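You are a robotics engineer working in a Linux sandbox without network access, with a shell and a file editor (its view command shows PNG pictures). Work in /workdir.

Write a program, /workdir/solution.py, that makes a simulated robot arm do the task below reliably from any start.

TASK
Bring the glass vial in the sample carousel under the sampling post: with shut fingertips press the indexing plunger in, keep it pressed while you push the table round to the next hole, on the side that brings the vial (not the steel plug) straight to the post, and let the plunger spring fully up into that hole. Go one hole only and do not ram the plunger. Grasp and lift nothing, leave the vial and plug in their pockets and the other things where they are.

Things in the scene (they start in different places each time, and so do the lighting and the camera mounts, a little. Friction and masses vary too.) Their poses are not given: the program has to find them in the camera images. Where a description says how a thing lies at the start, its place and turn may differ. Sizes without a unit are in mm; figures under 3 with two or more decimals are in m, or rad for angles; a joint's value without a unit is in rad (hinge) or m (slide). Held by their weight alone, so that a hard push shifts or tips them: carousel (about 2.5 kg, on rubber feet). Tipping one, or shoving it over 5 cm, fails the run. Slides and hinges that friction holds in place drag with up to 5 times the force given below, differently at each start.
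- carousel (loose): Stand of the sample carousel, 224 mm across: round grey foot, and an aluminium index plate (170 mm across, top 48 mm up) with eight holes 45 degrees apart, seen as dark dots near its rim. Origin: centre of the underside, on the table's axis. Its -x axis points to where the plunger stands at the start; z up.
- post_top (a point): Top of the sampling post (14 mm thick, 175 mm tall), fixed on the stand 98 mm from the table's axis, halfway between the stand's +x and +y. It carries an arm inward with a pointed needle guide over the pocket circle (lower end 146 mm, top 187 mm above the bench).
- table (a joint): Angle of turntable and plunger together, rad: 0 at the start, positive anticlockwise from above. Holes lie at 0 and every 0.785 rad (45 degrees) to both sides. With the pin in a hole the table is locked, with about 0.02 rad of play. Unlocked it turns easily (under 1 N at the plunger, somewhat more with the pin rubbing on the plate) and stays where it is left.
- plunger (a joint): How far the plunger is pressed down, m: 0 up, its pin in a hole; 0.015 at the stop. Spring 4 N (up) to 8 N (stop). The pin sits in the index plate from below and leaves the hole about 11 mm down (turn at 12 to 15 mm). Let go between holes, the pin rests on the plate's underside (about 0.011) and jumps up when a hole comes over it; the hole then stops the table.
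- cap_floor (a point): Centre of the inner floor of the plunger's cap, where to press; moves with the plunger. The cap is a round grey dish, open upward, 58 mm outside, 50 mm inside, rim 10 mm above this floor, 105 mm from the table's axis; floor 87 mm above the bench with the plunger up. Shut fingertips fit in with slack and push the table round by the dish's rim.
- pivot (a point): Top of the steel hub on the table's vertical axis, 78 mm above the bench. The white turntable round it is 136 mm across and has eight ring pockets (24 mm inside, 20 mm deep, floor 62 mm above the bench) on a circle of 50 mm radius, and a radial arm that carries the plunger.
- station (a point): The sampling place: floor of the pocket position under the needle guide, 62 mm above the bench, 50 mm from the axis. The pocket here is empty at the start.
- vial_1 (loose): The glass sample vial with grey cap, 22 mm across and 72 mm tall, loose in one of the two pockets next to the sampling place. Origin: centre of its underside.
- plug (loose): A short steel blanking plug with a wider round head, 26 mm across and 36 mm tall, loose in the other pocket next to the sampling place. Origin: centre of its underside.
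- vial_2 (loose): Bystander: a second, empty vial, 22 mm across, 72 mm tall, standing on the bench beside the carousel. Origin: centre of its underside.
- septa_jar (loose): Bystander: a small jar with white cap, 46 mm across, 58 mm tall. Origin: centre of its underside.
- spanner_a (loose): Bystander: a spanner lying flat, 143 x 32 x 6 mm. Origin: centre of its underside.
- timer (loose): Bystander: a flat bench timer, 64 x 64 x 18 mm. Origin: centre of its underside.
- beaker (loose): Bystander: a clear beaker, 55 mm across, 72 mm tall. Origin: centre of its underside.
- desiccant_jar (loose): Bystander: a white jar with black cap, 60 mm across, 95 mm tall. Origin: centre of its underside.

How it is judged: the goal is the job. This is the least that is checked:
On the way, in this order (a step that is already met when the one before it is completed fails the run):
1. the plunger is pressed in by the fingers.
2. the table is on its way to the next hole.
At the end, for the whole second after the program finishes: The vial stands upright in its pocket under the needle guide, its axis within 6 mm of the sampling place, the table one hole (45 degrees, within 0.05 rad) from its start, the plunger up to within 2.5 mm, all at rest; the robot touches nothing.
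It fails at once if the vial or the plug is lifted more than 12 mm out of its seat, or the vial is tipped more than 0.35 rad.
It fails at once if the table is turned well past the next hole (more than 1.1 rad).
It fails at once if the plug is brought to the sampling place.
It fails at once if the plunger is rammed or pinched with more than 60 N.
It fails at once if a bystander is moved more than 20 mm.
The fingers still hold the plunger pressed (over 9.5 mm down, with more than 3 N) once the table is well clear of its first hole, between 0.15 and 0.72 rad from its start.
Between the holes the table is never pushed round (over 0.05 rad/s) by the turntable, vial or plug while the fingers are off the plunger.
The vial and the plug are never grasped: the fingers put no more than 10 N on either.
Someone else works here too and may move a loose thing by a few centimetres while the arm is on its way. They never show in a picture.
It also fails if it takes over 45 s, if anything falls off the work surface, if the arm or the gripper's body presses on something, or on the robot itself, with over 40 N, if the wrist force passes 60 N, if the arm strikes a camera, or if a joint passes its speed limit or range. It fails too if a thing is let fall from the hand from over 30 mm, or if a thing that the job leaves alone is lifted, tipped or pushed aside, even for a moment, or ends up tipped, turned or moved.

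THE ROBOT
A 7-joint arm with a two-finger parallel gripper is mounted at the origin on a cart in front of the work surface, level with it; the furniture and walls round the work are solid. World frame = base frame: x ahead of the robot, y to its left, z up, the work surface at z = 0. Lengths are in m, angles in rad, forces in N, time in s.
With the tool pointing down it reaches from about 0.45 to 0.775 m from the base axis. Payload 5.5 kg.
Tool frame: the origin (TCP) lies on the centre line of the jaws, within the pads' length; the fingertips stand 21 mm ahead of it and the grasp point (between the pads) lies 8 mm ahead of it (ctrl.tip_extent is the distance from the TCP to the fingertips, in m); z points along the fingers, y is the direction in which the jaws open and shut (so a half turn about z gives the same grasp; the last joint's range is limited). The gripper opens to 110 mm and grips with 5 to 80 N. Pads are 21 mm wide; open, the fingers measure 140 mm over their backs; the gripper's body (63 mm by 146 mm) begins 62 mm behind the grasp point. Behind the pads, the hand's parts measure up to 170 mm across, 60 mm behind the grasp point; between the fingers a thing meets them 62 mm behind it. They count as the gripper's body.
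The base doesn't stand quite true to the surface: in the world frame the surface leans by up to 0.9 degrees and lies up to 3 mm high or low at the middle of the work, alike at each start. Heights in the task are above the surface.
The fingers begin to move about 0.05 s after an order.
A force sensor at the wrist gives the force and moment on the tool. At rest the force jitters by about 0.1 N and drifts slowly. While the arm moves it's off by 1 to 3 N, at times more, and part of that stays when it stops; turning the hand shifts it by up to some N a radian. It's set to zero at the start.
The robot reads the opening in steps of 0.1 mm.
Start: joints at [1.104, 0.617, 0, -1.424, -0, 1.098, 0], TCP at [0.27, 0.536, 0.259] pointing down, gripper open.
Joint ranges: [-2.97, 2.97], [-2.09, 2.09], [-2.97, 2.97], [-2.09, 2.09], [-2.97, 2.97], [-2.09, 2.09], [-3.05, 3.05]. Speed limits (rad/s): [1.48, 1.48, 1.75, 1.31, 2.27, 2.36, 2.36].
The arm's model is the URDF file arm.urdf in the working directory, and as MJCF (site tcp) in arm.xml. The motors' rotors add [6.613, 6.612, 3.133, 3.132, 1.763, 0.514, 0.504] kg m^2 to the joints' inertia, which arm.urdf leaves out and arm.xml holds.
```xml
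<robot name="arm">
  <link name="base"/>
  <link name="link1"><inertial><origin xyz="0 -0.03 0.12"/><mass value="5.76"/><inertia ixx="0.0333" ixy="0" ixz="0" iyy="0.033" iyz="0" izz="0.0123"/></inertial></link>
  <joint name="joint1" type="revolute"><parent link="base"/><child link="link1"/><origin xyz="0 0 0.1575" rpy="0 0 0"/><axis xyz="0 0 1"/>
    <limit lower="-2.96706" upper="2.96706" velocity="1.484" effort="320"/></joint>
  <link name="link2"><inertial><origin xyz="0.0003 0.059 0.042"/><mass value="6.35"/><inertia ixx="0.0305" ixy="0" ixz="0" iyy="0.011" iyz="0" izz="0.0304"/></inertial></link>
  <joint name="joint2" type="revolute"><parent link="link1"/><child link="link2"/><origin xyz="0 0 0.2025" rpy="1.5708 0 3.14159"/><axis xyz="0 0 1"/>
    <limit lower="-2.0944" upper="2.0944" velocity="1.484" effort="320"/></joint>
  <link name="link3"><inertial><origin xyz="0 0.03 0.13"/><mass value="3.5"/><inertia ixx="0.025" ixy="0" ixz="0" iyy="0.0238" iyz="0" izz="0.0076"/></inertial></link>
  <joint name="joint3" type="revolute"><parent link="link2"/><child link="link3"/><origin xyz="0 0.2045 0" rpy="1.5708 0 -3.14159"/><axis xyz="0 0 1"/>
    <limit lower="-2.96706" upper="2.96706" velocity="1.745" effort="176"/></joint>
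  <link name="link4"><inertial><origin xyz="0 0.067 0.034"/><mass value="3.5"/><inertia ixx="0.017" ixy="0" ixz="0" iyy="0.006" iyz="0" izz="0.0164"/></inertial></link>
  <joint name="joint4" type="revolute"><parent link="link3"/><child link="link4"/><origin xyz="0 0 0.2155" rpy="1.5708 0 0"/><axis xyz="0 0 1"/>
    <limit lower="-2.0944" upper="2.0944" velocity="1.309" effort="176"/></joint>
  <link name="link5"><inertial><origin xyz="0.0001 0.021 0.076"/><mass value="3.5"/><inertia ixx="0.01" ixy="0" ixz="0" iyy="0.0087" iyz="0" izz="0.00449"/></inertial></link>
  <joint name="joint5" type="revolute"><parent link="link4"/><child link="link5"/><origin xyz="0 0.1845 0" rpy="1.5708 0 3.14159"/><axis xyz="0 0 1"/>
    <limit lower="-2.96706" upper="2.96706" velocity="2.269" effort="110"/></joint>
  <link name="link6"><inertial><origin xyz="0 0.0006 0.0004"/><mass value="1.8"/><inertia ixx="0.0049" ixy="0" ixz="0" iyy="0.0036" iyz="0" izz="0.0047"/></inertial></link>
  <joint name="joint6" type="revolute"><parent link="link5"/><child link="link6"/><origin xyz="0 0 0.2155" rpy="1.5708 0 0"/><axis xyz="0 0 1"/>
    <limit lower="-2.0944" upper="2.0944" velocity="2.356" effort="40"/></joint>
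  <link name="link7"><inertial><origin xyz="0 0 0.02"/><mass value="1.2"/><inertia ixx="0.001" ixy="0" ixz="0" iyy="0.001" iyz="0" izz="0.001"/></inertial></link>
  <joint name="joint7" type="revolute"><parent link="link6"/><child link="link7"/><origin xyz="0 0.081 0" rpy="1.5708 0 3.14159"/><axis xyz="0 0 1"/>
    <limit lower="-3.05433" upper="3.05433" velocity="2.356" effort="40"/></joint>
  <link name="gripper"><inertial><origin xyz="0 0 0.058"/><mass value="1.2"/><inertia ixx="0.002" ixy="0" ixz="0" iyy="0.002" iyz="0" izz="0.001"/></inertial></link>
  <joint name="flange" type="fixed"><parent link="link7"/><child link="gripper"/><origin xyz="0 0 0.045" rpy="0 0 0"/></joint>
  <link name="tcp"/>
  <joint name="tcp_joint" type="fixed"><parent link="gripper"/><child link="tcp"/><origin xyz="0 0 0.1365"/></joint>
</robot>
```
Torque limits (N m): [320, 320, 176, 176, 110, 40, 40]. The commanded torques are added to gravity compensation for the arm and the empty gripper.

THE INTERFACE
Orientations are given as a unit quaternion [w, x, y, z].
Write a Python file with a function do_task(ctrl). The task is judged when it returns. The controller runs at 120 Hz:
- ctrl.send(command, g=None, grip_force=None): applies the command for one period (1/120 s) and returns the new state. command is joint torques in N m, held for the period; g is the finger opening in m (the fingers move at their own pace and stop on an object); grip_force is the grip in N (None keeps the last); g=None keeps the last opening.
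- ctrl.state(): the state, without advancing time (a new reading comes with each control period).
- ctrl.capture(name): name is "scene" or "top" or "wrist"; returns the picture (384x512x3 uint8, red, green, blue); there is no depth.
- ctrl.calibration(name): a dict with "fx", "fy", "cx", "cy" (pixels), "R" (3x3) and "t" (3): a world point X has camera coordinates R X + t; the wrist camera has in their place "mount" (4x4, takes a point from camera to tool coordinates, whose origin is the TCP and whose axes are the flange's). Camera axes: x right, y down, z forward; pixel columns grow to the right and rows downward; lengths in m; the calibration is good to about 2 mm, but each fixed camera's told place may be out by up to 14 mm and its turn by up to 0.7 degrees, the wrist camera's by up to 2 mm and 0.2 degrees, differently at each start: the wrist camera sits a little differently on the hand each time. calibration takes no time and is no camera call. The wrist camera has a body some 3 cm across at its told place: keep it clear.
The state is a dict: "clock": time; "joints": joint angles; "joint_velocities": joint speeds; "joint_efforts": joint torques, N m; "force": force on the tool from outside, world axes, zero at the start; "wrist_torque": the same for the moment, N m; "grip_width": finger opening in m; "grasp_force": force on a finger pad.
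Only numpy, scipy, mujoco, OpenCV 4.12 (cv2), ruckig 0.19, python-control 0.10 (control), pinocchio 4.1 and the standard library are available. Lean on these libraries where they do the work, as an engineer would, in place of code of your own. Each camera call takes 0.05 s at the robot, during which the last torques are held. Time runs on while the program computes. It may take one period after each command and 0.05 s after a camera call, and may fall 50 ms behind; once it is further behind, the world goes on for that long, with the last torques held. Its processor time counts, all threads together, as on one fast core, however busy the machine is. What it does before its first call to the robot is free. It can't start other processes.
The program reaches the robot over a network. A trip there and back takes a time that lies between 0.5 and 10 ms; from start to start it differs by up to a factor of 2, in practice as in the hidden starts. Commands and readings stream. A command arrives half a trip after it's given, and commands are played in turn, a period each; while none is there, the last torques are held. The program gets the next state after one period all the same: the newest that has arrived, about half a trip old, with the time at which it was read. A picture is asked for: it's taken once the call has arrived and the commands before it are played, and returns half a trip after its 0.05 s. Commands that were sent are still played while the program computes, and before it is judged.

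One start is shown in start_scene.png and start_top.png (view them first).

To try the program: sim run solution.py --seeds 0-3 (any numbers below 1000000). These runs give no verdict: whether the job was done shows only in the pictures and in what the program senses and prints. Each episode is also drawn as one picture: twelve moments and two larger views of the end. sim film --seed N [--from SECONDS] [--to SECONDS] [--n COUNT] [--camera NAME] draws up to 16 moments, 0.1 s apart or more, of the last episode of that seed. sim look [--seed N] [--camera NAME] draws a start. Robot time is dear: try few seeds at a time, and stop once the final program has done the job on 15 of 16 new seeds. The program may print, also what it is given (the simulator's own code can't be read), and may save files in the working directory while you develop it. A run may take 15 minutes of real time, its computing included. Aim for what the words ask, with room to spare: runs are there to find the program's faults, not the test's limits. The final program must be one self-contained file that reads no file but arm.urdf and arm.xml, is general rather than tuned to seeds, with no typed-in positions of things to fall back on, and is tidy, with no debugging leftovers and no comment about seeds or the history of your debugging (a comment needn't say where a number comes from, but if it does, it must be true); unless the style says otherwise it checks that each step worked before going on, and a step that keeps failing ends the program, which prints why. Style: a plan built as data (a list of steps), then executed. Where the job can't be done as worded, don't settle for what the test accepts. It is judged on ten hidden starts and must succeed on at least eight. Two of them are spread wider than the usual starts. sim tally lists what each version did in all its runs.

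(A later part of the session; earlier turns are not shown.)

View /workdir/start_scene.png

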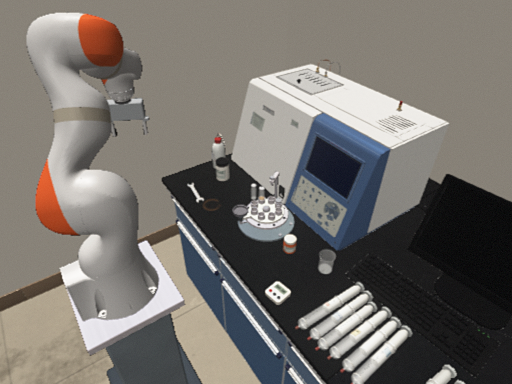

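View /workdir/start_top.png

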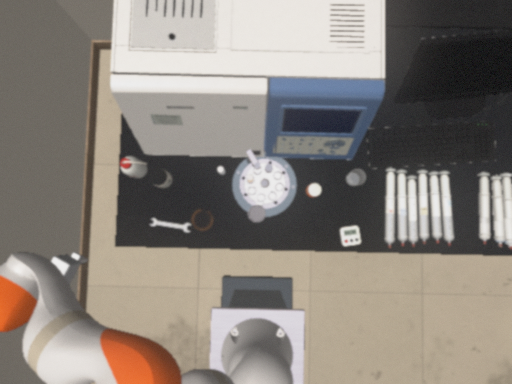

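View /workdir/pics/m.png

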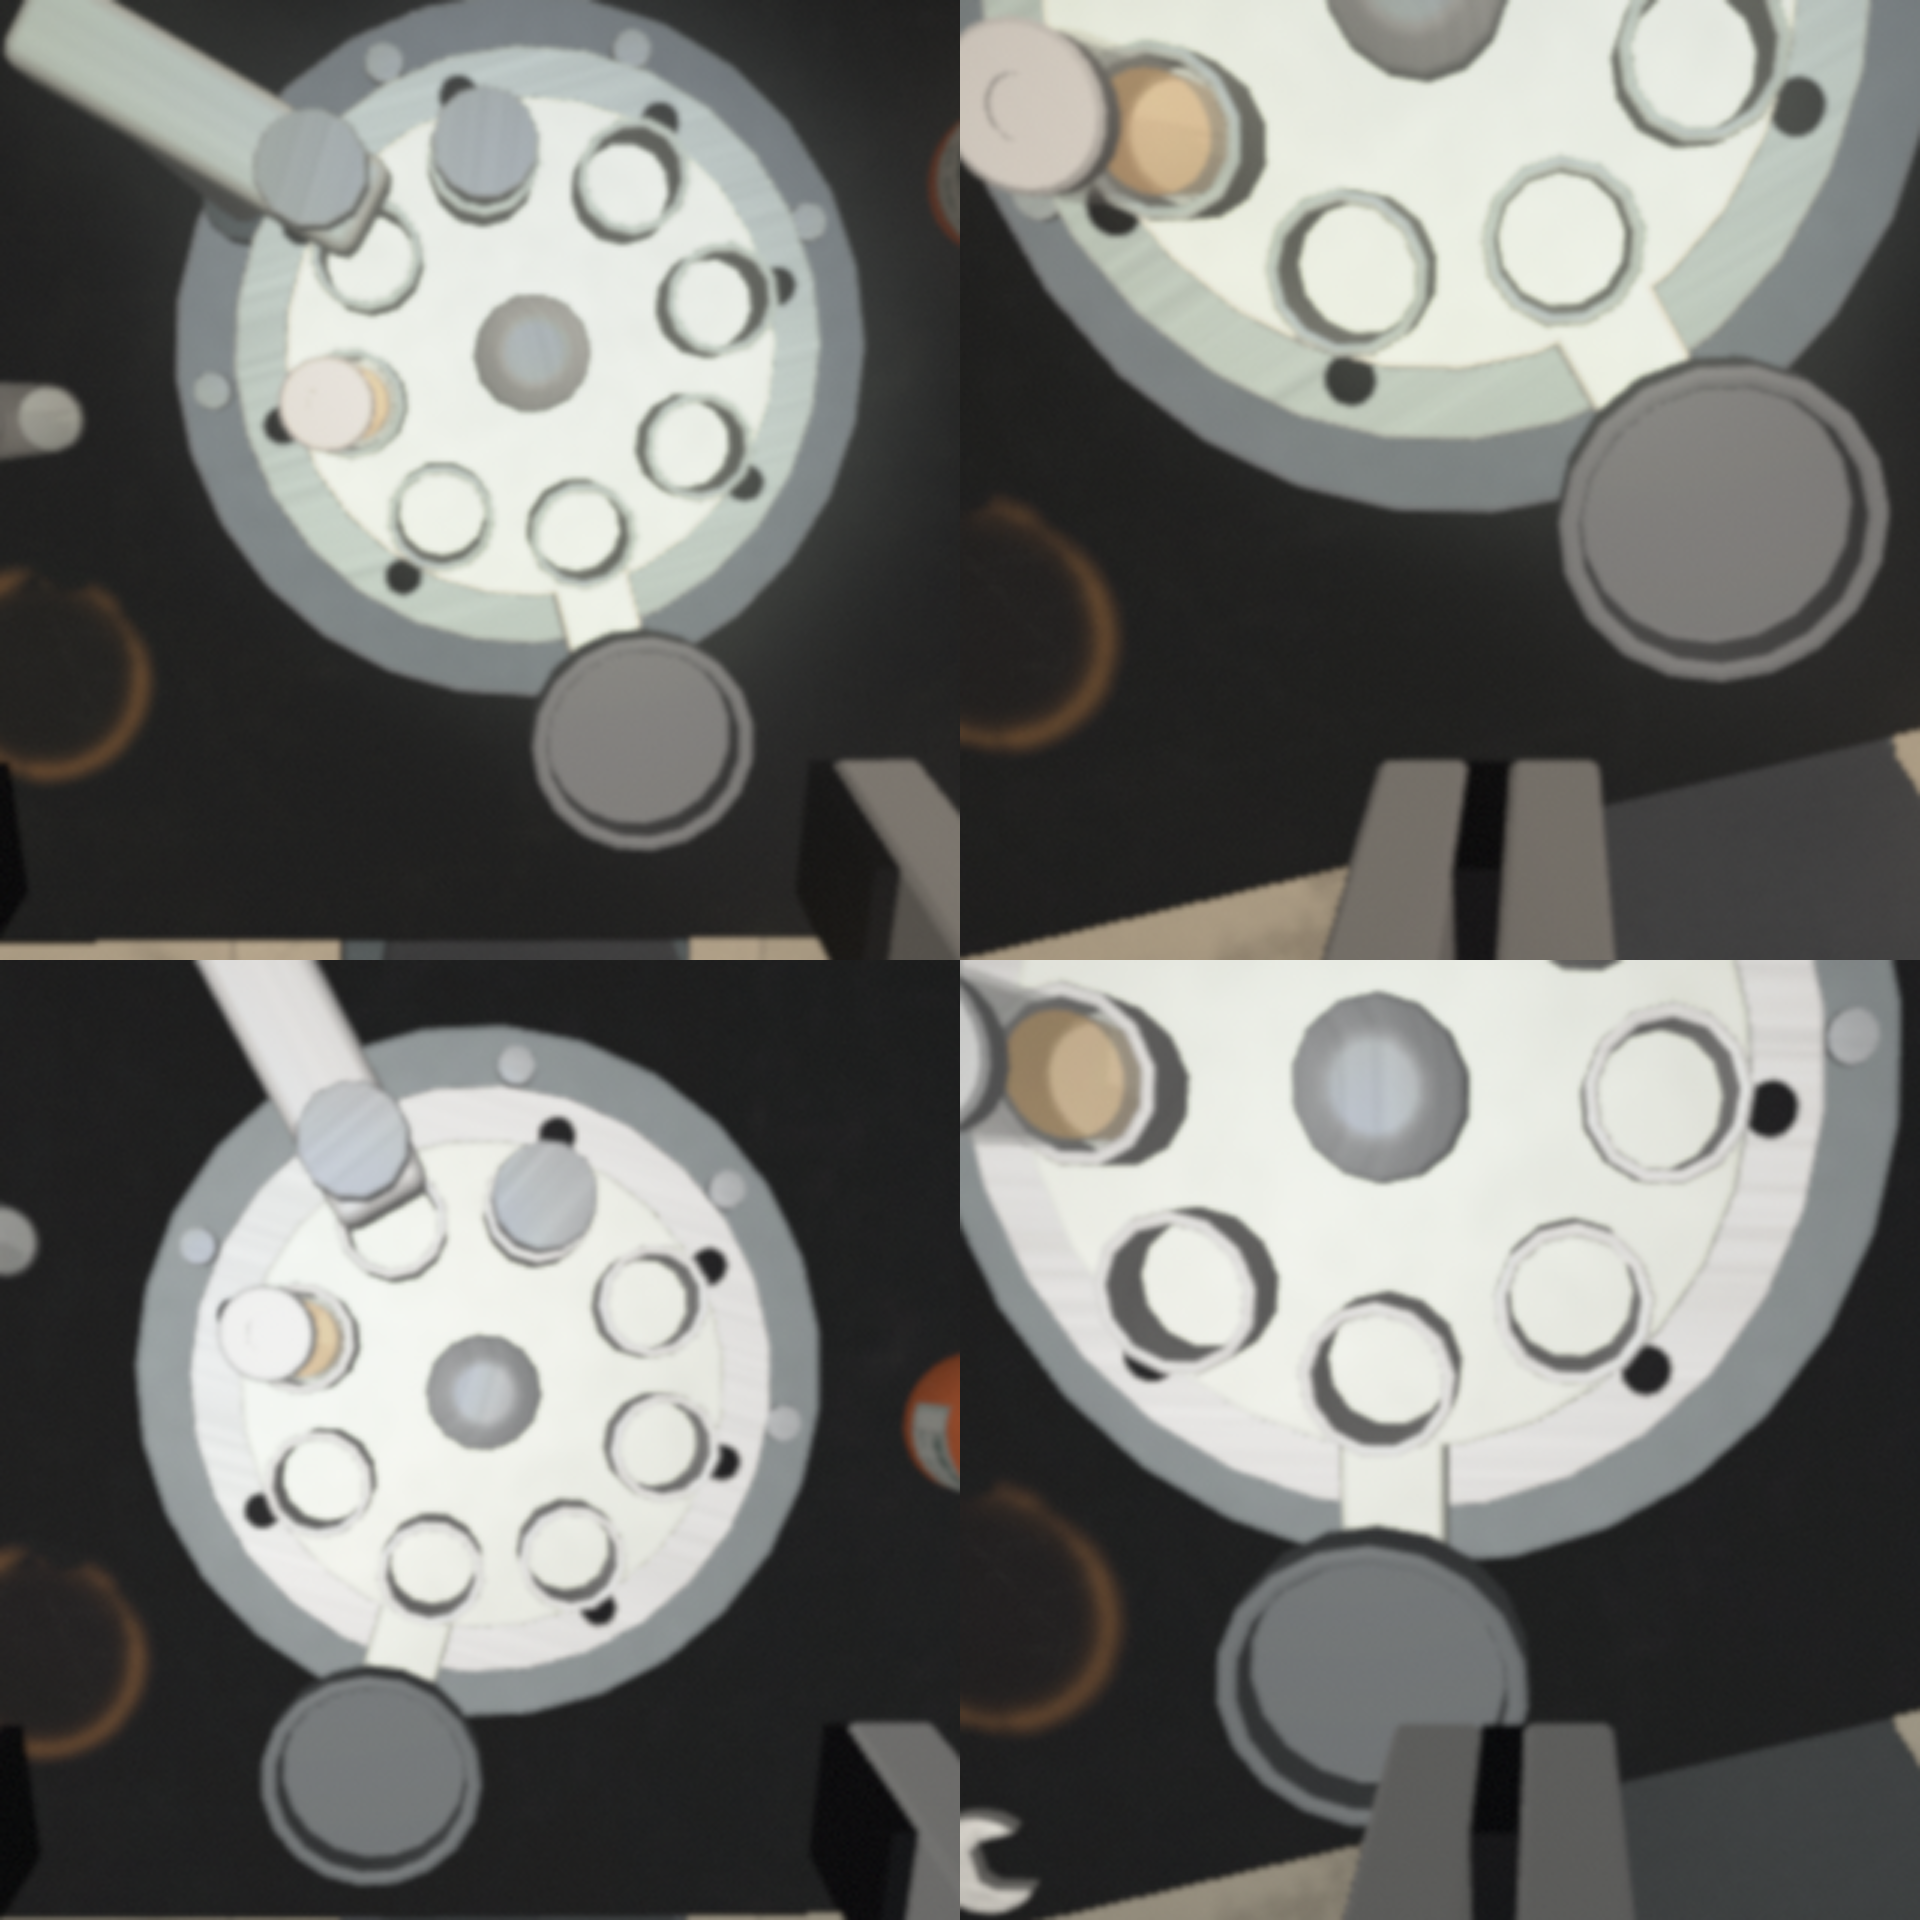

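```bash
cd /workdir; cat > dev/dims.py <<'E'
import pickle,glob,cv2,numpy as np
from scipy.optimize import least_squares
from scipy.spatial.transform import Rotation as Ro
from scipy.ndimage import map_coordinates
np.set_printoptions(precision=2,suppress=True,linewidth=150)
D=[pickle.load(open(f,'rb')) for f in sorted(glob.glob('data/g1_*'))]
names='foot_r foot_z plate_r hub_r hub_z dot_R dot_r cap_r cap_z guide_r'.split()
dim0=np.array([111.4,14,84.7,15,70,75,4.5,28.7,97,10.])
def model(d):
    fr,fz,pr,hr,hz,dR,dr,cr,cz,gr=d; P=[];N=[];K=[]
    def c(x,y,z,r,pol,n,k,a0=0,span=2*np.pi):
        a=a0+(np.arange(n)+.5-n/2)/n*span; u=np.c_[np.cos(a),np.sin(a),0*a]
        P.append([x,y,z]+r*u);N.append(u*pol);K.extend([k]*n)
    c(0,0,fz,fr,1,120,0);c(0,0,48,pr,1,100,1);c(0,0,hz,hr,-1,36,2);c(-105,0,cz,cr,1,64,4)
    for i in range(8):
        if i not in(1,4): a=i*np.pi/4;c(dR*np.cos(a),dR*np.sin(a),48,dr,-1,10,3,a,3.6)
    return np.vstack(P),np.vstack(N),np.array(K)
def proj(P,pose,sh,cal,dm):
    W=Ro.from_euler('ZYX',pose[3:]/1000).apply(P)+pose[:3]
    T=(W-sh[1]*1000)@sh[2]; m=np.array(cal['mount']); C=(T-m[:3,3]*1000-dm[:3])@m[:3,:3]
    C=Ro.from_rotvec(dm[3:]/1000).apply(C)
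    return C[:,:2]/C[:,2:]*cal['fx']+[cal['cx'],cal['cy']]
x=np.r_[dim0,[548,34,0,270,0,0],np.zeros(6),[547,47,0,-270,0,0],np.zeros(6)]
x[10:12]=551,38; x[22:24]=547,48
for it,rg in enumerate([14,10,8,5,3,3,2,2]):
    obs=[]
    for i,d in enumerate(D):
        for j in ((0,) if it<3 else (0,2,3)):
            sh=d['shots'][j]; g=cv2.cvtColor(sh[0],cv2.COLOR_RGB2GRAY).astype(float)
            P,N,K=model(x[:10]); a=(x[10+12*i:16+12*i],sh,d['cal']['wrist'],x[16+12*i:22+12*i])
            u=proj(P,*a); t=proj(P+np.c_[-N[:,1],N[:,0],N[:,2]]*.1,*a)-u; n=np.c_[-t[:,1],t[:,0]]; n/=np.linalg.norm(n,axis=1)[:,None]
            n*=np.sign(((proj(P+N*.1,*a)-u)*n).sum(1))[:,None]
            s=np.arange(-rg-1,rg+1.01,.25); S=u[:,None]+s[:,None]*n[:,None]
            pr=map_coordinates(g,[S[...,1],S[...,0]],order=1,cval=np.nan); G=pr[:,:-6]-pr[:,6:]; ok=np.isfinite(G).all(1); G=np.nan_to_num(G)
            k=G.argmax(1); ok&=(G.max(1)>10)&(k>0)&(k<G.shape[1]-1); e=u+n*s[3:-3][k][:,None]
            obs.append((i,j,ok,e,n,K))
    def res(x):
        P,N,K=model(x[:10]); r=[]
        for i,j,ok,e,n,K in obs:
            r.append(((proj(P,x[10+12*i:16+12*i],D[i]['shots'][j],D[i]['cal']['wrist'],x[16+12*i:22+12*i])-e)*n).sum(1)[ok])
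        return np.concatenate(r+[(x[:10]-dim0)*(np.array([20,1,20,1,1,1,1,20,200,1])*.05 if it>3 else 30)]+[x[16+12*i:22+12*i]*(.3 if it>3 else 30) for i in(0,1)]+[x[14+12*i:16+12*i]*(.01 if it>3 else 30) for i in(0,1)])
    x=least_squares(res,x,loss='cauchy',f_scale=max(.4,rg/5)).x
print(dict(zip(names,x[:10].round(2)))); print(x[10:].reshape(4,6), np.median(np.abs(res(x))))
out=[]
for i,j,ok,e,n,K in obs:
    im=cv2.resize(D[i]['shots'][j][0][:320,60:420],None,fx=2,fy=2,interpolation=cv2.INTER_CUBIC)
    for p in proj(model(x[:10])[0],x[10+12*i:16+12*i],D[i]['shots'][j],D[i]['cal']['wrist'],x[16+12*i:22+12*i]): cv2.circle(im,tuple(np.round((p-[60,0])*2+.5).astype(int)),1,(255,0,0),-1)
    out.append(im)
cv2.imwrite('pics/m.png',np.vstack([np.hstack(out[:3]),np.hstack(out[3:])])[...,::-1])
E
python dev/dims.py
```

View /workdir/pics/m.png

```text
{'foot_r': np.float64(111.33), 'foot_z': np.float64(8.77), 'plate_r': np.float64(84.22), 'hub_r': np.float64(15.77), 'hub_z': np.float64(68.55), 'dot_R': np.float64(74.09), 'dot_r': np.float64(5.17), 'cap_r': np.float64(28.62), 'cap_z': np.float64(97.0), 'guide_r': np.float64(10.0)}
[[ 556.13   35.34    4.16  268.31  -10.85    7.33]
 [   0.03   -0.56    0.33   -0.31   -0.05   -0.21]
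 [ 541.06   46.28    5.25 -290.12   -3.43   10.21]
 [  -0.34    0.75   -0.37   -0.19   -1.9    -0.55]] 0.24004793469429997
```

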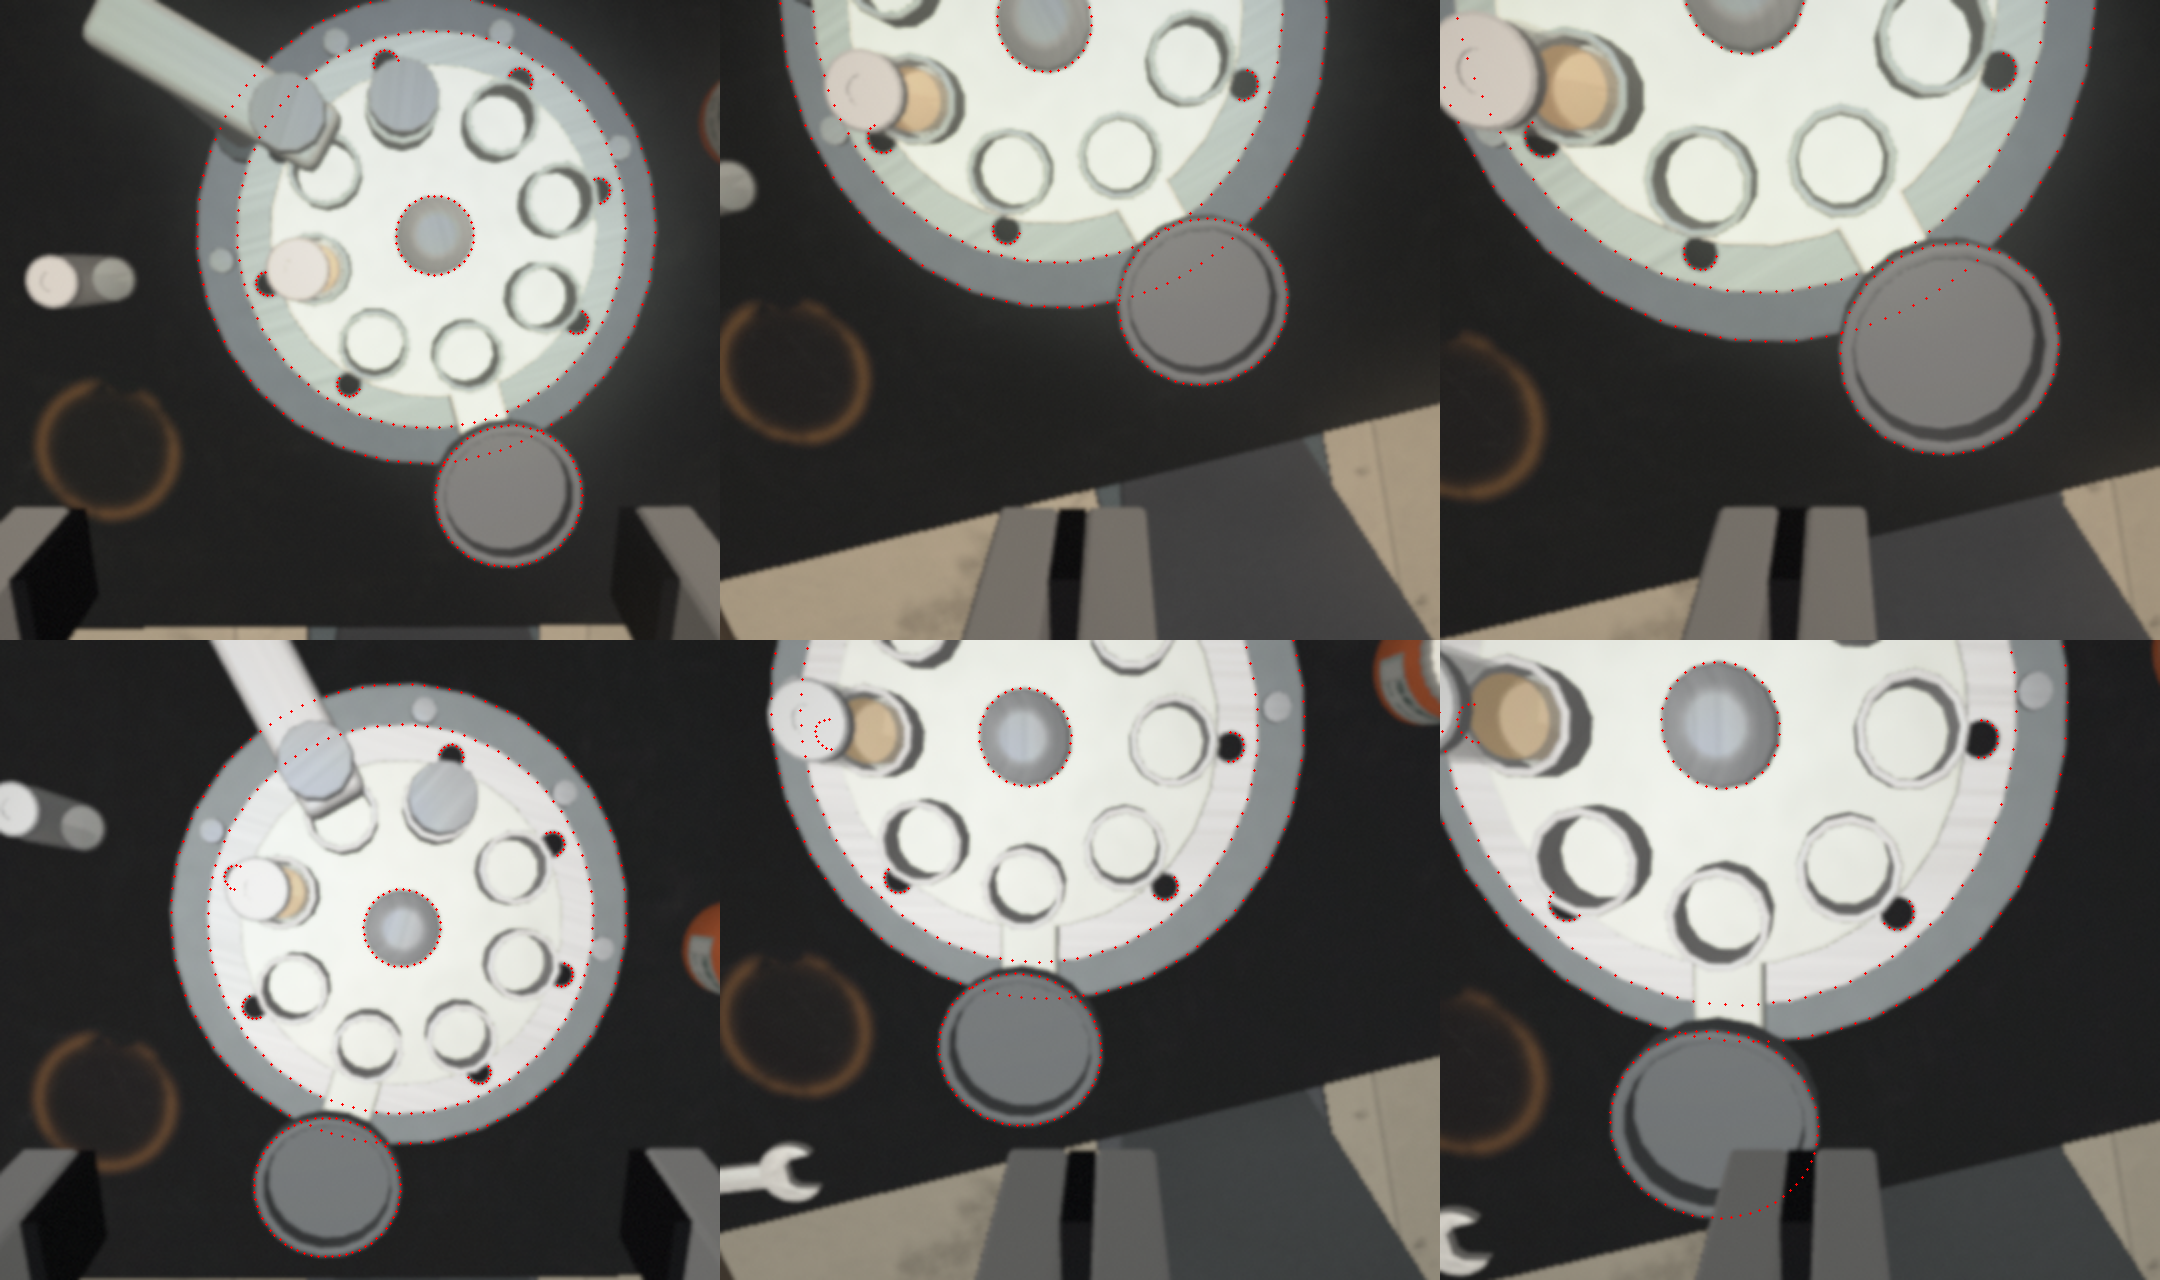

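```bash
cd /workdir; cat > solution.py <<'E'
"""Index the sample carousel by one hole, so that the glass vial comes under the sampling post.

The top camera finds the carousel roughly. The wrist camera then fits a model of its outlines, which
gives the stand's pose, the table's angle and the plunger's depth, and tells the vial from the plug.
The plunger's heights are felt with the wrist force sensor. The job itself is the list PLAN at the end.
Units are m, rad, N and s.
"""
from collections import deque, namedtuple

import cv2
import mujoco
import numpy as np
from ruckig import InputParameter, Ruckig, Trajectory
from scipy.ndimage import map_coordinates
from scipy.optimize import least_squares
from scipy.spatial.transform import Rotation

DT = 1 / 120
UP = np.array([0.0, 0.0, 1.0])

# The carousel's shape. Round outlines are (radius, height above the bench).
FOOT = (0.1113, 0.009)
PLATE = (0.0843, 0.048)
HUB = (0.0158, 0.0686)
HOLE = (0.0052, 0.048)
DISH_RIM = (0.0286, 0.097)
VIAL_TOP = (0.011, 0.134)
PLUG_TOP = (0.013, 0.098)
HOLE_CIRCLE, POCKET_CIRCLE, DISH_CIRCLE = 0.074, 0.050, 0.105
DISH_FLOOR = 0.087
PITCH = np.pi / 4               # from hole to hole
STATION = np.pi / 4             # bearing of the sampling place in the stand's frame
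STROKE = 0.015                  # the plunger's travel to its stop
PIN_OUT = 0.011                 # its depth with the pin resting under the plate

# How the job is done.
SURVEY_HEIGHT = 0.38            # of the wrist camera
HOVER = 0.055                   # fingertips above the dish's floor
TURN_DEPTH = 0.0137
HAND_TWIST = -0.26              # keeps the wrist camera on the side away from the post
TOUCH_FORCE, STOP_FORCE, JAM_FORCE = 2.5, 11.5, 20.0
ANGLE_TOLERANCE = 0.003
AIM_OFFSETS = (0.0, 0.012, -0.012)   # one for each attempt to drop the pin into the hole
MAX_TRIES = 3
TIME_LIMIT = 40.0               # no step is begun after this


class StepFailed(Exception):
    pass


def require(condition, why):
    if not condition:
        raise StepFailed(why)


def rot(axis, angle):
    return Rotation.from_rotvec(np.eye(3)["xyz".index(axis)] * angle).as_matrix()


def polar(radius, bearing, height=0.0):
    return np.array([radius * np.cos(bearing), radius * np.sin(bearing), height])


# ---------------------------------------------------------------------------------------- the arm

class Arm:
    """Computed-torque servo. A hand pose is (fingertip point, tool rotation matrix)."""

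    BANDWIDTH, DAMPING, INTEGRAL_RATE = 18.0, 0.9, 3.0
    IK_JOINTS = [0, 1, 3, 4, 5, 6]      # the third joint stays put, which keeps the elbow up
    LIMIT_MARGIN = 0.04

    def __init__(self, ctrl):
        self.model = mujoco.MjModel.from_xml_path("arm.xml")
        self.model.opt.gravity[:] = 0   # the robot adds gravity compensation itself
        self.model.site_pos[0, 2] += ctrl.tip_extent
        self.data = mujoco.MjData(self.model)
        self.ctrl = ctrl
        self.state = ctrl.state()
        self.q_ref = np.array(self.state["joints"])
        self.v_ref = np.zeros(7)
        self.integral = np.zeros(7)
        self.opening = None
        self.torques = deque(maxlen=24)
        self.forces = deque(maxlen=24)
        self.force_zero = np.zeros(3)

    def pose_at(self, q):
        self.data.qpos[:] = q
        mujoco.mj_kinematics(self.model, self.data)
        return self.data.site_xpos[0].copy(), self.data.site_xmat[0].reshape(3, 3).copy()

    def pose(self):
        return self.pose_at(self.state["joints"])

    def solve(self, point, rotation):
        """The joint angles for a hand pose, or None if it is out of reach."""
        q, jacobian = self.q_ref.copy(), np.zeros((6, 7))
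        for _ in range(40):
            p, r = self.pose_at(q)
            error = np.r_[point - p, Rotation.from_matrix(rotation @ r.T).as_rotvec()]
            if np.abs(error).max() < 1e-8:
                return q if np.all(np.abs(q) < self.model.jnt_range[:, 1] - self.LIMIT_MARGIN) else None
            mujoco.mj_comPos(self.model, self.data)
            mujoco.mj_jacSite(self.model, self.data, jacobian[:3], jacobian[3:], 0)
            change = np.linalg.solve(jacobian[:, self.IK_JOINTS], error)
            q[self.IK_JOINTS] += change * min(1.0, 0.3 / np.abs(change).max())
        return None

    def force(self, samples=3):
        return np.mean(list(self.forces)[-samples:], axis=0) - self.force_zero

    def zero_force(self):
        self.force_zero = np.mean(self.forces, axis=0)

    def tick(self, q):
        """One control period towards the joint angles q."""
        v = (q - self.q_ref) / DT
        error = q - self.state["joints"]
        acceleration = ((v - self.v_ref) / DT + self.BANDWIDTH ** 2 * error
                        + 2 * self.DAMPING * self.BANDWIDTH * (v - self.state["joint_velocities"]))
        self.data.qpos[:], self.data.qvel[:] = self.state["joints"], v
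        mujoco.mj_forward(self.model, self.data)
        inertia = np.zeros((7, 7))
        mujoco.mj_fullM(self.model, self.data, inertia)
        self.integral += inertia @ error * self.BANDWIDTH ** 2 * self.INTEGRAL_RATE * DT
        torque = inertia @ acceleration + self.data.qfrc_bias + self.integral
        self.q_ref, self.v_ref = q, v
        self.state = self.ctrl.send(torque, self.opening, 20.0)
        self.torques.append(torque)
        self.forces.append(np.array(self.state["force"]))

    def hold(self, seconds):
        self.v_ref = np.zeros(7)
        for _ in range(round(seconds / DT)):
            self.tick(self.q_ref)

    def rest(self):
        """Settle, and leave a noise-free torque applied for the time of a picture and its analysis."""
        self.hold(0.4)
        self.state = self.ctrl.send(np.mean(self.torques, axis=0))

    @staticmethod
    def profile(start, goal, speed, acceleration):
        """Jerk-limited positions from start to goal, one for each control period."""
        n = len(start)
        request, trajectory = InputParameter(n), Trajectory(n)
        request.current_position, request.target_position = list(start), list(goal)
        request.max_velocity, request.max_acceleration = [speed] * n, [acceleration] * n
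        request.max_jerk = [5 * acceleration] * n
        Ruckig(n).calculate(request, trajectory)
        for t in np.arange(DT, trajectory.duration + DT, DT):
            yield np.array(trajectory.at_time(min(t, trajectory.duration))[0])

    def move(self, point, rotation):
        """Free move in joint space."""
        goal = self.solve(point, rotation)
        require(goal is not None, f"the point {point.round(3)} is out of reach")
        for q in self.profile(self.q_ref, goal, 0.9, 2.0):
            self.tick(q)

    def follow(self, path, start, goal, speed, until=None):
        """Run through the hand poses path(start..goal). Returns where it ended and whether until() ended it."""
        s = start
        for (s,) in self.profile([start], [goal], speed, 4 * speed):
            q = self.solve(*path(s))
            require(q is not None, "the path leaves the arm's reach")
            self.tick(q)
            if until is not None and until():
                self.v_ref = np.zeros(7)
                return s, True
        return s, False

    def slide(self, direction, distance, speed, until=None):
        """Straight move. Returns whether until() ended it."""
        point, rotation = self.pose_at(self.q_ref)
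        return self.follow(lambda s: (point + s * direction, rotation), 0.0, distance, speed, until)[1]


# ----------------------------------------------------------------------------------------- vision

class View:
    """A picture and its camera: the world point X has the camera coordinates rotation @ X + shift."""

    def __init__(self, picture, calibration, rotation, shift):
        self.colour = picture.astype(np.float32)
        self.grey = cv2.cvtColor(self.colour, cv2.COLOR_RGB2GRAY)
        self.focal = np.array([calibration["fx"], calibration["fy"]])
        self.centre = np.array([calibration["cx"], calibration["cy"]])
        self.rotation, self.shift = np.array(rotation), np.array(shift)

    def project(self, points):
        c = points @ self.rotation.T + self.shift
        return c[..., :2] / np.maximum(c[..., 2:], 1e-3) * self.focal + self.centre

    def hide(self, corners):
        """Blank out what a convex body covers."""
        hull = cv2.convexHull(self.project(corners).round().astype(np.int32))
        cv2.fillConvexPoly(self.grey, hull, float("nan"))

    def sample(self, pixels):
        """Grey values; NaN where the picture shows nothing of use."""
        return map_coordinates(self.grey, [pixels[..., 1], pixels[..., 0]], order=1, cval=np.nan)


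def top_view(arm):
    calibration = arm.ctrl.calibration("top")
    arm.rest()
    return View(arm.ctrl.capture("top"), calibration, calibration["R"], calibration["t"])


def wrist_view(arm):
    calibration = arm.ctrl.calibration("wrist")
    mount = np.array(calibration["mount"])
    arm.rest()
    tip, hand = arm.pose()
    rotation = (hand @ mount[:3, :3]).T
    origin = tip + hand @ (mount[:3, 3] - arm.ctrl.tip_extent * UP)
    view = View(arm.ctrl.capture("wrist"), calibration, rotation, -rotation @ origin)
    for side in (-1, 1):
        finger = [(x, side * (arm.state["grip_width"] / 2 + y), z)
                  for x in (-0.012, 0.012) for y in (-0.002, 0.018) for z in (0.001, -0.07)]
        view.hide(tip + np.array(finger) @ hand.T)
    return view


class Carousel(namedtuple("Carousel", "x y z roll pitch yaw table depth")):
    """The stand's pose in the world, the table's angle and the plunger's depth."""

    @property
    def rotation(self):
        return Rotation.from_euler("XYZ", [self.roll, self.pitch, self.yaw]).as_matrix()

    @property
    def dish(self):
        """Centre of the dish's floor, in the world."""
        return self.to_world(polar(DISH_CIRCLE, np.pi + self.table, DISH_FLOOR - self.depth))

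    def to_world(self, points):
        return points @ self.rotation.T + self[:3]


def circle(centre, radius, count, facing=0.0, span=2 * np.pi):
    """Points on a level circle (or an arc of it) and their outward directions."""
    angles = facing + span * ((np.arange(count) + 0.5) / count - 0.5)
    outward = np.c_[np.cos(angles), np.sin(angles), np.zeros(count)]
    return centre + radius * outward, outward


def outlines():
    """The carousel's edges at rest: points, directions from light to dark, and the parts' names."""
    arcs = [("foot", 1, circle(FOOT[1] * UP, FOOT[0], 120)),
            ("plate", 1, circle(PLATE[1] * UP, PLATE[0], 100)),
            ("hub", -1, circle(HUB[1] * UP, HUB[0], 36)),
            ("dish", 1, circle(polar(DISH_CIRCLE, np.pi, DISH_RIM[1]), DISH_RIM[0], 80))]
    # The table hides the holes' inner sides.
    arcs += [("holes", -1, circle(polar(HOLE_CIRCLE, bearing, HOLE[1]), HOLE[0], 14, bearing, 3.6))
             for bearing in np.arange(8) * PITCH]
    return (np.vstack([points for _, _, (points, _) in arcs]),
            np.vstack([sign * outward for _, sign, (_, outward) in arcs]),
            np.concatenate([[name] * len(points) for name, _, (points, _) in arcs]))


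EDGE_POINTS, EDGE_DIRECTIONS, EDGE_PARTS = outlines()
ON_DISH = EDGE_PARTS == "dish"


def posed(carousel, points=EDGE_POINTS):
    """World positions of the edge points for a state of the carousel."""
    points = points.copy()
    points[ON_DISH] = points[ON_DISH] @ rot("z", carousel.table).T - carousel.depth * UP
    return carousel.to_world(points)


def find_axis(view, around, reach, cell):
    """Where the round foot, plate and hub are outlined best, within reach of a place on the bench."""
    half = round((reach + FOOT[0]) / cell) + 6
    offsets = np.arange(-half, half + 1) * cell
    dx, dy = np.meshgrid(offsets, offsets, indexing="ij")
    distance = np.hypot(dx, dy) + 1e-9
    score = 0
    for (radius, height), weight in ((FOOT, 1.0), (PLATE, 1.0), (HUB, -0.3)):
        pixels = view.project(np.dstack([dx + around[0], dy + around[1], np.full_like(dx, height)]))
        plan = cv2.GaussianBlur(view.sample(pixels), (5, 5), 1)
        gx, gy = (np.nan_to_num(g) for g in np.gradient(plan))
        strength = np.hypot(gx, gy) + 4
        n = round(radius / cell) + 4
        window = np.s_[half - n:half + n + 1, half - n:half + n + 1]
        ring = np.exp(-0.5 * ((distance[window] - radius) / cell) ** 2)
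        ring *= weight / ring.sum() / distance[window]
        score = score - (cv2.filter2D(gx / strength, -1, ring * dx[window])
                         + cv2.filter2D(gy / strength, -1, ring * dy[window]))
    best = np.where(distance < reach, score, -np.inf).argmax()
    return np.array([around[0] + dx.flat[best], around[1] + dy.flat[best]]), score.flat[best]


def find_dish(view, carousel):
    """The bearing, from the stand's -x, at which the dish's rim is outlined best."""
    rim, outward = EDGE_POINTS[ON_DISH], EDGE_DIRECTIONS[ON_DISH]
    bearings = np.arange(-np.pi, np.pi, 0.015)
    turns = Rotation.from_rotvec(np.outer(-bearings, UP)).as_matrix()
    inside, outside = (view.sample(view.project(carousel.to_world((rim + step * outward) @ turns)))
                       for step in (-0.003, 0.003))
    return bearings[np.nan_to_num(np.tanh((inside - outside) / 20)).sum(axis=1).argmax()]


def find_edges(view, carousel, reach):
    """The strongest light-to-dark step within reach (pixels) of each modelled edge point.

    Returns the steps' pixels, the edges' normals in the picture, and which of them were found.
    """
    pixels = view.project(posed(carousel))
    along = view.project(posed(carousel, EDGE_POINTS + 1e-4 * np.cross(EDGE_DIRECTIONS, UP))) - pixels
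    normals = along[:, ::-1] * [1, -1] / np.linalg.norm(along, axis=1, keepdims=True)
    offsets = np.arange(-reach - 1, reach + 1.1, 0.25)
    grey = view.sample(pixels[:, None] + offsets[:, None] * normals[:, None])
    steps = grey[:, :-8] - grey[:, 8:]
    best = np.nan_to_num(steps).argmax(axis=1)
    found = (steps.max(axis=1) > 8) & (best > 0) & (best < steps.shape[1] - 1)
    return pixels + offsets[4:-4][best, None] * normals, normals, found


def fit(view, guess, spread):
    """Fit the carousel's state to the picture; spread says how far each value may be from the guess.

    Returns the state and, for each part, the number of edge points that the picture bears out.
    """
    guess, spread = np.array(guess), np.array(spread)
    change = np.zeros(len(guess))
    for reach in (12, 7, 4, 2.5):
        edges, normals, found = find_edges(view, Carousel(*(guess + change * spread)), reach)

        def misses(c):
            return np.sum((view.project(posed(Carousel(*(guess + c * spread)))) - edges) * normals, axis=1)

        softness = reach / 5

        def residuals(c):
            m = misses(c)[found] / softness
            return np.r_[m / (1 + m ** 2) ** 0.375, c]      # stray edges weigh little

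        change = least_squares(residuals, change, method="lm", max_nfev=40, ftol=1e-3).x
    agrees = found & (np.abs(misses(change)) < 1.5)
    return (Carousel(*(guess + change * spread)),
            {part: int(agrees[EDGE_PARTS == part].sum()) for part in ("foot", "plate", "hub", "dish", "holes")})


def require_seen(support):
    require(support["dish"] >= 25 and support["holes"] >= 12 and support["foot"] + support["plate"] >= 40,
            "the picture does not match the carousel")


def locate(view, near, lean_spread):
    """The carousel's pose before it is turned, searched for afresh around its last known place."""
    (x, y), _ = find_axis(view, near[:2], 0.09, 0.002)
    guess = near._replace(x=x, y=y, yaw=0.0, table=0.0, depth=0.0)
    guess = guess._replace(yaw=find_dish(view, guess))
    carousel, support = fit(view, guess, (0.01, 0.01, 0.01, lean_spread, lean_spread, 0.1, 0.005, 1e-4))
    require_seen(support)
    return carousel


def track(view, guesses):
    """The carousel's state while the stand stays put, from the guess that fits the dish best."""
    fits = [fit(view, guess, (0.003, 0.003, 0.003, 2e-4, 2e-4, 0.01, 0.1, 0.002)) for guess in guesses]
    carousel, support = max(fits, key=lambda f: f[1]["dish"])
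    require_seen(support)
    return carousel


def top_score(view, carousel, bearing, top):
    """How fully (0 to 1) the round top of a thing is outlined over the pocket at this bearing."""
    radius, height = top
    rim, outward = circle(polar(POCKET_CIRCLE, bearing, height), radius, 48)
    slack = np.arange(-3, 4) * 0.0005
    shifts = np.array([(x, y, 0) for x in slack for y in slack])[:, None]
    inside, outside = (
        cv2.remap(view.colour, view.project(carousel.to_world(rim + step * outward + shifts)).astype(np.float32),
                  None, cv2.INTER_LINEAR, borderMode=cv2.BORDER_REPLICATE) for step in (-0.001, 0.001))
    contrast = np.tanh(np.linalg.norm(inside - outside, axis=2) / 30)
    return contrast.mean(axis=1).max()


def vial_evidence(view, carousel, bearing):
    """Positive if the thing in the pocket at this bearing has the vial's size, negative for the plug's."""
    return top_score(view, carousel, bearing, VIAL_TOP) - top_score(view, carousel, bearing, PLUG_TOP)


# ------------------------------------------------------------------------------------------ steps

class Job:
    """The steps, and what they have learnt so far. A step that did not work raises StepFailed."""

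    def __init__(self, ctrl):
        self.arm = Arm(ctrl)
        self.carousel = None
        self.goal = None        # table angle that brings the vial to the post
        self.lean = 0.0         # of the hand towards the table's axis
        self.floor = None       # fingertips' height over the stand when they touch the raised plunger
        self.swing = 0.0        # how far the hand has gone round the table's axis
        self.missed = 0         # times the pin has not dropped in

    @property
    def axis(self):
        return self.carousel.rotation @ UP

    def hand_pose(self, swing, height):
        """Fingertips on the dish's circle; the hand turns with the table, so it need not slip in the dish."""
        rotation = (self.carousel.rotation @ rot("z", swing) @ rot("y", self.lean)
                    @ rot("z", HAND_TWIST) @ rot("y", np.pi))
        return self.carousel.to_world(polar(DISH_CIRCLE, np.pi + swing, height)), rotation

    def height(self, point):
        return (point - self.carousel[:3]) @ self.axis

    def go_to_height(self, height, speed, until=None):
        now = self.height(self.arm.pose_at(self.arm.q_ref)[0])
        return self.arm.slide(self.axis, height - now, speed, until)

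    def pushing(self, force):
        return lambda: self.arm.force() @ self.axis > force

    def jammed(self):
        return np.linalg.norm(self.arm.force()) > JAM_FORCE

    def clear_of_dish(self):
        """Lift the fingers straight out, if they are below the hovering height."""
        if self.carousel is not None and self.height(self.arm.pose()[0]) < DISH_FLOOR + HOVER - 0.005:
            self.go_to_height(DISH_FLOOR + HOVER, 0.05)

    def view_from_above(self):
        """A wrist picture of the whole carousel, from over its axis or as near to that as the arm gets."""
        self.clear_of_dish()
        rotation = rot("y", np.pi - 0.12)
        camera = np.array(self.arm.ctrl.calibration("wrist")["mount"])[:3, 3] - self.arm.ctrl.tip_extent * UP
        tip = np.array([self.carousel.x, self.carousel.y - 0.02, SURVEY_HEIGHT]) - rotation @ camera
        points = [tip + (outward, 0, 0) for outward in np.arange(0, 0.07, 0.01)]
        self.arm.move(next((p for p in points if self.arm.solve(p, rotation) is not None), tip), rotation)
        return wrist_view(self.arm)

    def choose_lean(self):
        """The most upright hand with which the arm reaches the whole turn."""
        for self.lean in np.arange(0, 0.27, 0.03):
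            if all(self.arm.solve(*self.hand_pose(swing, height)) is not None
                   for swing in np.linspace(0, 1.15 * self.goal, 6)
                   for height in (DISH_FLOOR - 2 * STROKE, DISH_FLOOR + HOVER)):
                return
        raise StepFailed("the plunger's path is out of reach")

    def spot(self):
        (x, y), score = find_axis(top_view(self.arm), (0.6, 0.0), 0.35, 0.003)
        require(score > 0.6, "no carousel in the top picture")
        self.carousel = Carousel(x, y, 0, 0, 0, 0, 0, 0)

    def survey(self):
        self.arm.opening = 0.11
        for _ in range(MAX_TRIES):
            view, before = self.view_from_above(), self.carousel
            (x, y), _ = find_axis(view, before[:2], 0.09, 0.002)
            self.carousel = before._replace(x=x, y=y)
            if np.hypot(x - before.x, y - before.y) < 0.025:
                break
        self.carousel = locate(view, self.carousel, 0.01)
        ahead, behind = (vial_evidence(view, self.carousel, STATION + side * PITCH) for side in (1, -1))
        require(ahead * behind < 0 and abs(ahead - behind) > 0.2, "cannot tell the vial from the plug")
        self.goal = -PITCH if ahead > 0 else PITCH

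    def hover(self):
        self.arm.opening = 0.0
        self.clear_of_dish()
        for _ in range(MAX_TRIES):
            before = self.carousel
            self.choose_lean()
            self.arm.move(*self.hand_pose(0.0, DISH_FLOOR + HOVER))
            self.carousel = locate(wrist_view(self.arm), before, 2e-4)
            if np.linalg.norm(self.carousel.dish - before.dish) < 0.005:
                break
        else:
            raise StepFailed("the carousel does not stay put")
        self.arm.move(*self.hand_pose(0.0, DISH_FLOOR + HOVER))
        self.arm.hold(0.3)
        require(self.arm.state["grip_width"] < 0.003, "the fingers did not shut")

    def touch(self):
        self.arm.zero_force()
        require(not self.go_to_height(DISH_FLOOR + 0.016, 0.04, self.pushing(2 * TOUCH_FORCE)),
                "met something above the dish")
        carousel = track(wrist_view(self.arm), [self.carousel])
        require(np.linalg.norm(carousel.dish - self.carousel.dish) < 0.004, "the dish is no longer under the fingers")
        self.arm.zero_force()
        require(self.go_to_height(DISH_FLOOR - 0.008, 0.01, self.pushing(TOUCH_FORCE)), "felt no dish")
        self.floor = self.height(self.arm.pose()[0])
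        require(self.floor < DISH_FLOOR + 0.007, "met the dish's rim instead of its floor")

    def press(self):
        """Feel gently for the stop, which shows that the pin is out, and ease back from it."""
        self.go_to_height(self.floor - PIN_OUT, 0.015, self.pushing(STOP_FORCE))
        stopped = self.go_to_height(self.floor - STROKE - 0.004, 0.005, self.pushing(STOP_FORCE))
        depth = self.floor - self.height(self.arm.pose()[0])
        require(stopped and abs(depth - STROKE) < 0.0025,
                f"the plunger did not reach its stop ({1000 * depth:.1f} mm down)")
        self.floor += STROKE - depth
        self.go_to_height(self.floor - TURN_DEPTH, 0.008)
        self.arm.hold(0.2)

    def turn(self):
        """Push the table most of the way, then close in on the hole by what the camera measures."""
        aim = self.goal + np.sign(self.goal) * AIM_OFFSETS[self.missed]
        table = self.carousel.table
        for _ in range(6):
            step = aim - table
            if abs(step) > 0.1:
                step -= 0.03 * np.sign(step)
            start = self.swing
            self.swing, jammed = self.arm.follow(lambda s: self.hand_pose(s, self.floor - TURN_DEPTH),
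                                                 start, start + step, 0.3, self.jammed)
            expected = self.carousel._replace(table=table + self.swing - start, depth=TURN_DEPTH)
            lagging = expected._replace(table=expected.table - 0.06 * np.sign(step))
            table = track(wrist_view(self.arm), [expected, lagging]).table
            self.carousel = self.carousel._replace(table=table)
            require(not jammed, "the table does not turn freely")
            require(abs(table - self.swing) < 0.13, "the table does not follow the fingers")
            if abs(aim - table) < ANGLE_TOLERANCE:
                return
        raise StepFailed(f"the table stays {aim - table:+.3f} rad from the hole")

    def release(self):
        """With the pin in the hole the plunger follows the fingers up; otherwise its force vanishes."""
        self.arm.hold(0.2)
        pressed = self.arm.force(20) @ self.axis
        self.go_to_height(self.floor - 0.006, 0.012)
        self.arm.hold(0.3)
        if pressed - self.arm.force(20) @ self.axis > 4.8:
            self.missed += 1
            raise StepFailed("the pin did not drop into the hole")
        self.go_to_height(self.floor + 0.003, 0.02)

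    def verify(self):
        view = self.view_from_above()
        self.carousel = track(view, [self.carousel._replace(depth=depth) for depth in (0.0, PIN_OUT)])
        require(abs(self.carousel.table - self.goal) < 0.03, "the table is not at the next hole")
        require(self.carousel.depth < 0.0025, "the plunger is not up")
        require(vial_evidence(view, self.carousel, STATION + 2 * self.goal) < 0,
                "the plug is not seen two pockets from the post")


# A failed step sends the plan back to the step `retry_from`, or ends the program if that is None.
Step = namedtuple("Step", "action purpose retry_from")

PLAN = [
    Step(Job.spot, "find the carousel in the top picture", Job.spot),
    Step(Job.survey, "measure the carousel and tell the vial from the plug", Job.survey),
    Step(Job.hover, "bring the shut fingers over the dish", Job.survey),
    Step(Job.touch, "lower the fingertips onto the dish's floor", Job.hover),
    Step(Job.press, "press the plunger in", Job.press),
    Step(Job.turn, "push the table round to the next hole", Job.press),
    Step(Job.release, "let the plunger up into the hole", Job.press),
    Step(Job.verify, "withdraw and check the result", None),
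]


def execute(plan, job):
    """Run the plan. Returns None if every step worked, or else why it was given up."""
    actions = [step.action for step in plan]
    failures = [0] * len(plan)
    index = 0
    while index < len(plan):
        step = plan[index]
        if job.arm.state["clock"] > TIME_LIMIT:
            return f"no time left to {step.purpose}"
        try:
            step.action(job)
            index += 1
        except StepFailed as why:
            failures[index] += 1
            if step.retry_from is None or failures[index] == MAX_TRIES:
                return f"could not {step.purpose}: {why}"
            print(f"Trying again to {step.purpose}: {why}")
            job.arm.hold(0.1)
            index = actions.index(step.retry_from)
    return None


def do_task(ctrl):
    job = Job(ctrl)
    why = execute(PLAN, job)
    if why is None:
        print(f"Done: table at {job.carousel.table:+.3f} rad, plunger {1000 * job.carousel.depth:.1f} mm down")
    else:
        print(f"Gave up: {why}")
        job.clear_of_dish()
    job.arm.rest()
E
cat > dev/off.py <<'E'
import sys; sys.path.insert(0,'.')
import solution as S, pickle, glob, numpy as np, time
np.set_printoptions(precision=4,suppress=True,linewidth=150)
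for f in sorted(glob.glob('data/g1_*')):
    d=pickle.load(open(f,'rb')); c=d['cal']['top']
    t=time.time(); xy,s=S.find_axis(S.View(d['top'],c,c['R'],c['t']),(0.6,0),.35,.003); print(xy,s,time.time()-t)
    car=S.Carousel(*xy,0,0,0,0,0,0)
    for j in (0,2,3):
        im,p,R=d['shots'][j]; c=d['cal']['wrist']; m=np.array(c['mount']); r=(R@m[:3,:3]).T
        v=S.View(im,c,r,-r@(p+R@m[:3,3])); t=time.time()
        car=S.locate(v,car,0.01 if j==0 else 2e-4); print(np.array(car),time.time()-t)
        t=time.time();print(S.fit(v,car,(0.003, 0.003, 0.003, 2e-4, 2e-4, 0.01, 0.1, 0.002))[1],np.array(S.track(v,[car])),time.time()-t)
        print([round(float(S.top_score(v,car,b,t)),2) for b in (np.pi/2,0) for t in (S.VIAL_TOP,S.PLUG_TOP)])
E
python dev/off.py
```

```text
[0.546 0.054] 1.5938755 0.09366798400878906
[ 0.5559  0.0359  0.0044  0.0101 -0.0063  0.269  -0.0009 -0.    ] 0.05499458312988281
{'foot': 91, 'plate': 91, 'hub': 36, 'dish': 80, 'holes': 89} [ 0.5559  0.0359  0.0043  0.0101 -0.0063  0.2691 -0.0013 -0.0001] 0.036963701248168945
[0.8, 0.79, 0.48, 0.93]
[ 0.5561  0.0359  0.0044  0.0101 -0.0063  0.2678  0.0004 -0.    ] 0.054183244705200195
{'foot': 54, 'plate': 48, 'hub': 22, 'dish': 80, 'holes': 39} [ 0.5561  0.0359  0.0043  0.0101 -0.0064  0.268   0.0004 -0.0002] 0.03673195838928223
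[0.89, 0.7, 0.64, 0.33]
[ 0.5561  0.0359  0.0044  0.0102 -0.0063  0.2685 -0.0007 -0.    ] 0.04943680763244629
{'foot': 46, 'plate': 41, 'hub': 16, 'dish': 80, 'holes': 40} [ 0.5561  0.0359  0.0043  0.0102 -0.0064  0.2686 -0.0007 -0.0001] 0.03220081329345703
[0.91, 0.67, 0.29, 0.04]
[0.549 0.048] 1.6321135 0.08444547653198242
[ 0.5407  0.0463  0.0047  0.0108 -0.0057 -0.2901 -0.0001 -0.    ] 0.07010936737060547
{'foot': 107, 'plate': 90, 'hub': 36, 'dish': 80, 'holes': 77} [ 0.5407  0.0462  0.0047  0.0108 -0.0058 -0.2901 -0.0001 -0.0001] 0.03258323669433594
[0.79, 0.7, 0.45, 0.98]
[ 0.5406  0.0463  0.0048  0.0108 -0.0058 -0.2903  0.0004 -0.    ] 0.04951167106628418
{'foot': 63, 'plate': 54, 'hub': 36, 'dish': 80, 'holes': 42} [ 0.5406  0.0463  0.0046  0.0108 -0.0058 -0.2905  0.0008 -0.0004] 0.03319096565246582
[0.95, 0.7, 0.31, 0.18]
[ 0.5406  0.0462  0.0047  0.0108 -0.0058 -0.2897 -0.0003 -0.    ] 0.05182647705078125
{'foot': 59, 'plate': 50, 'hub': 36, 'dish': 64, 'holes': 46} [ 0.5406  0.0462  0.0047  0.0107 -0.0058 -0.2895 -0.0005 -0.0001] 0.03229212760925293
[0.87, 0.72, 0.03, 0.04]
```

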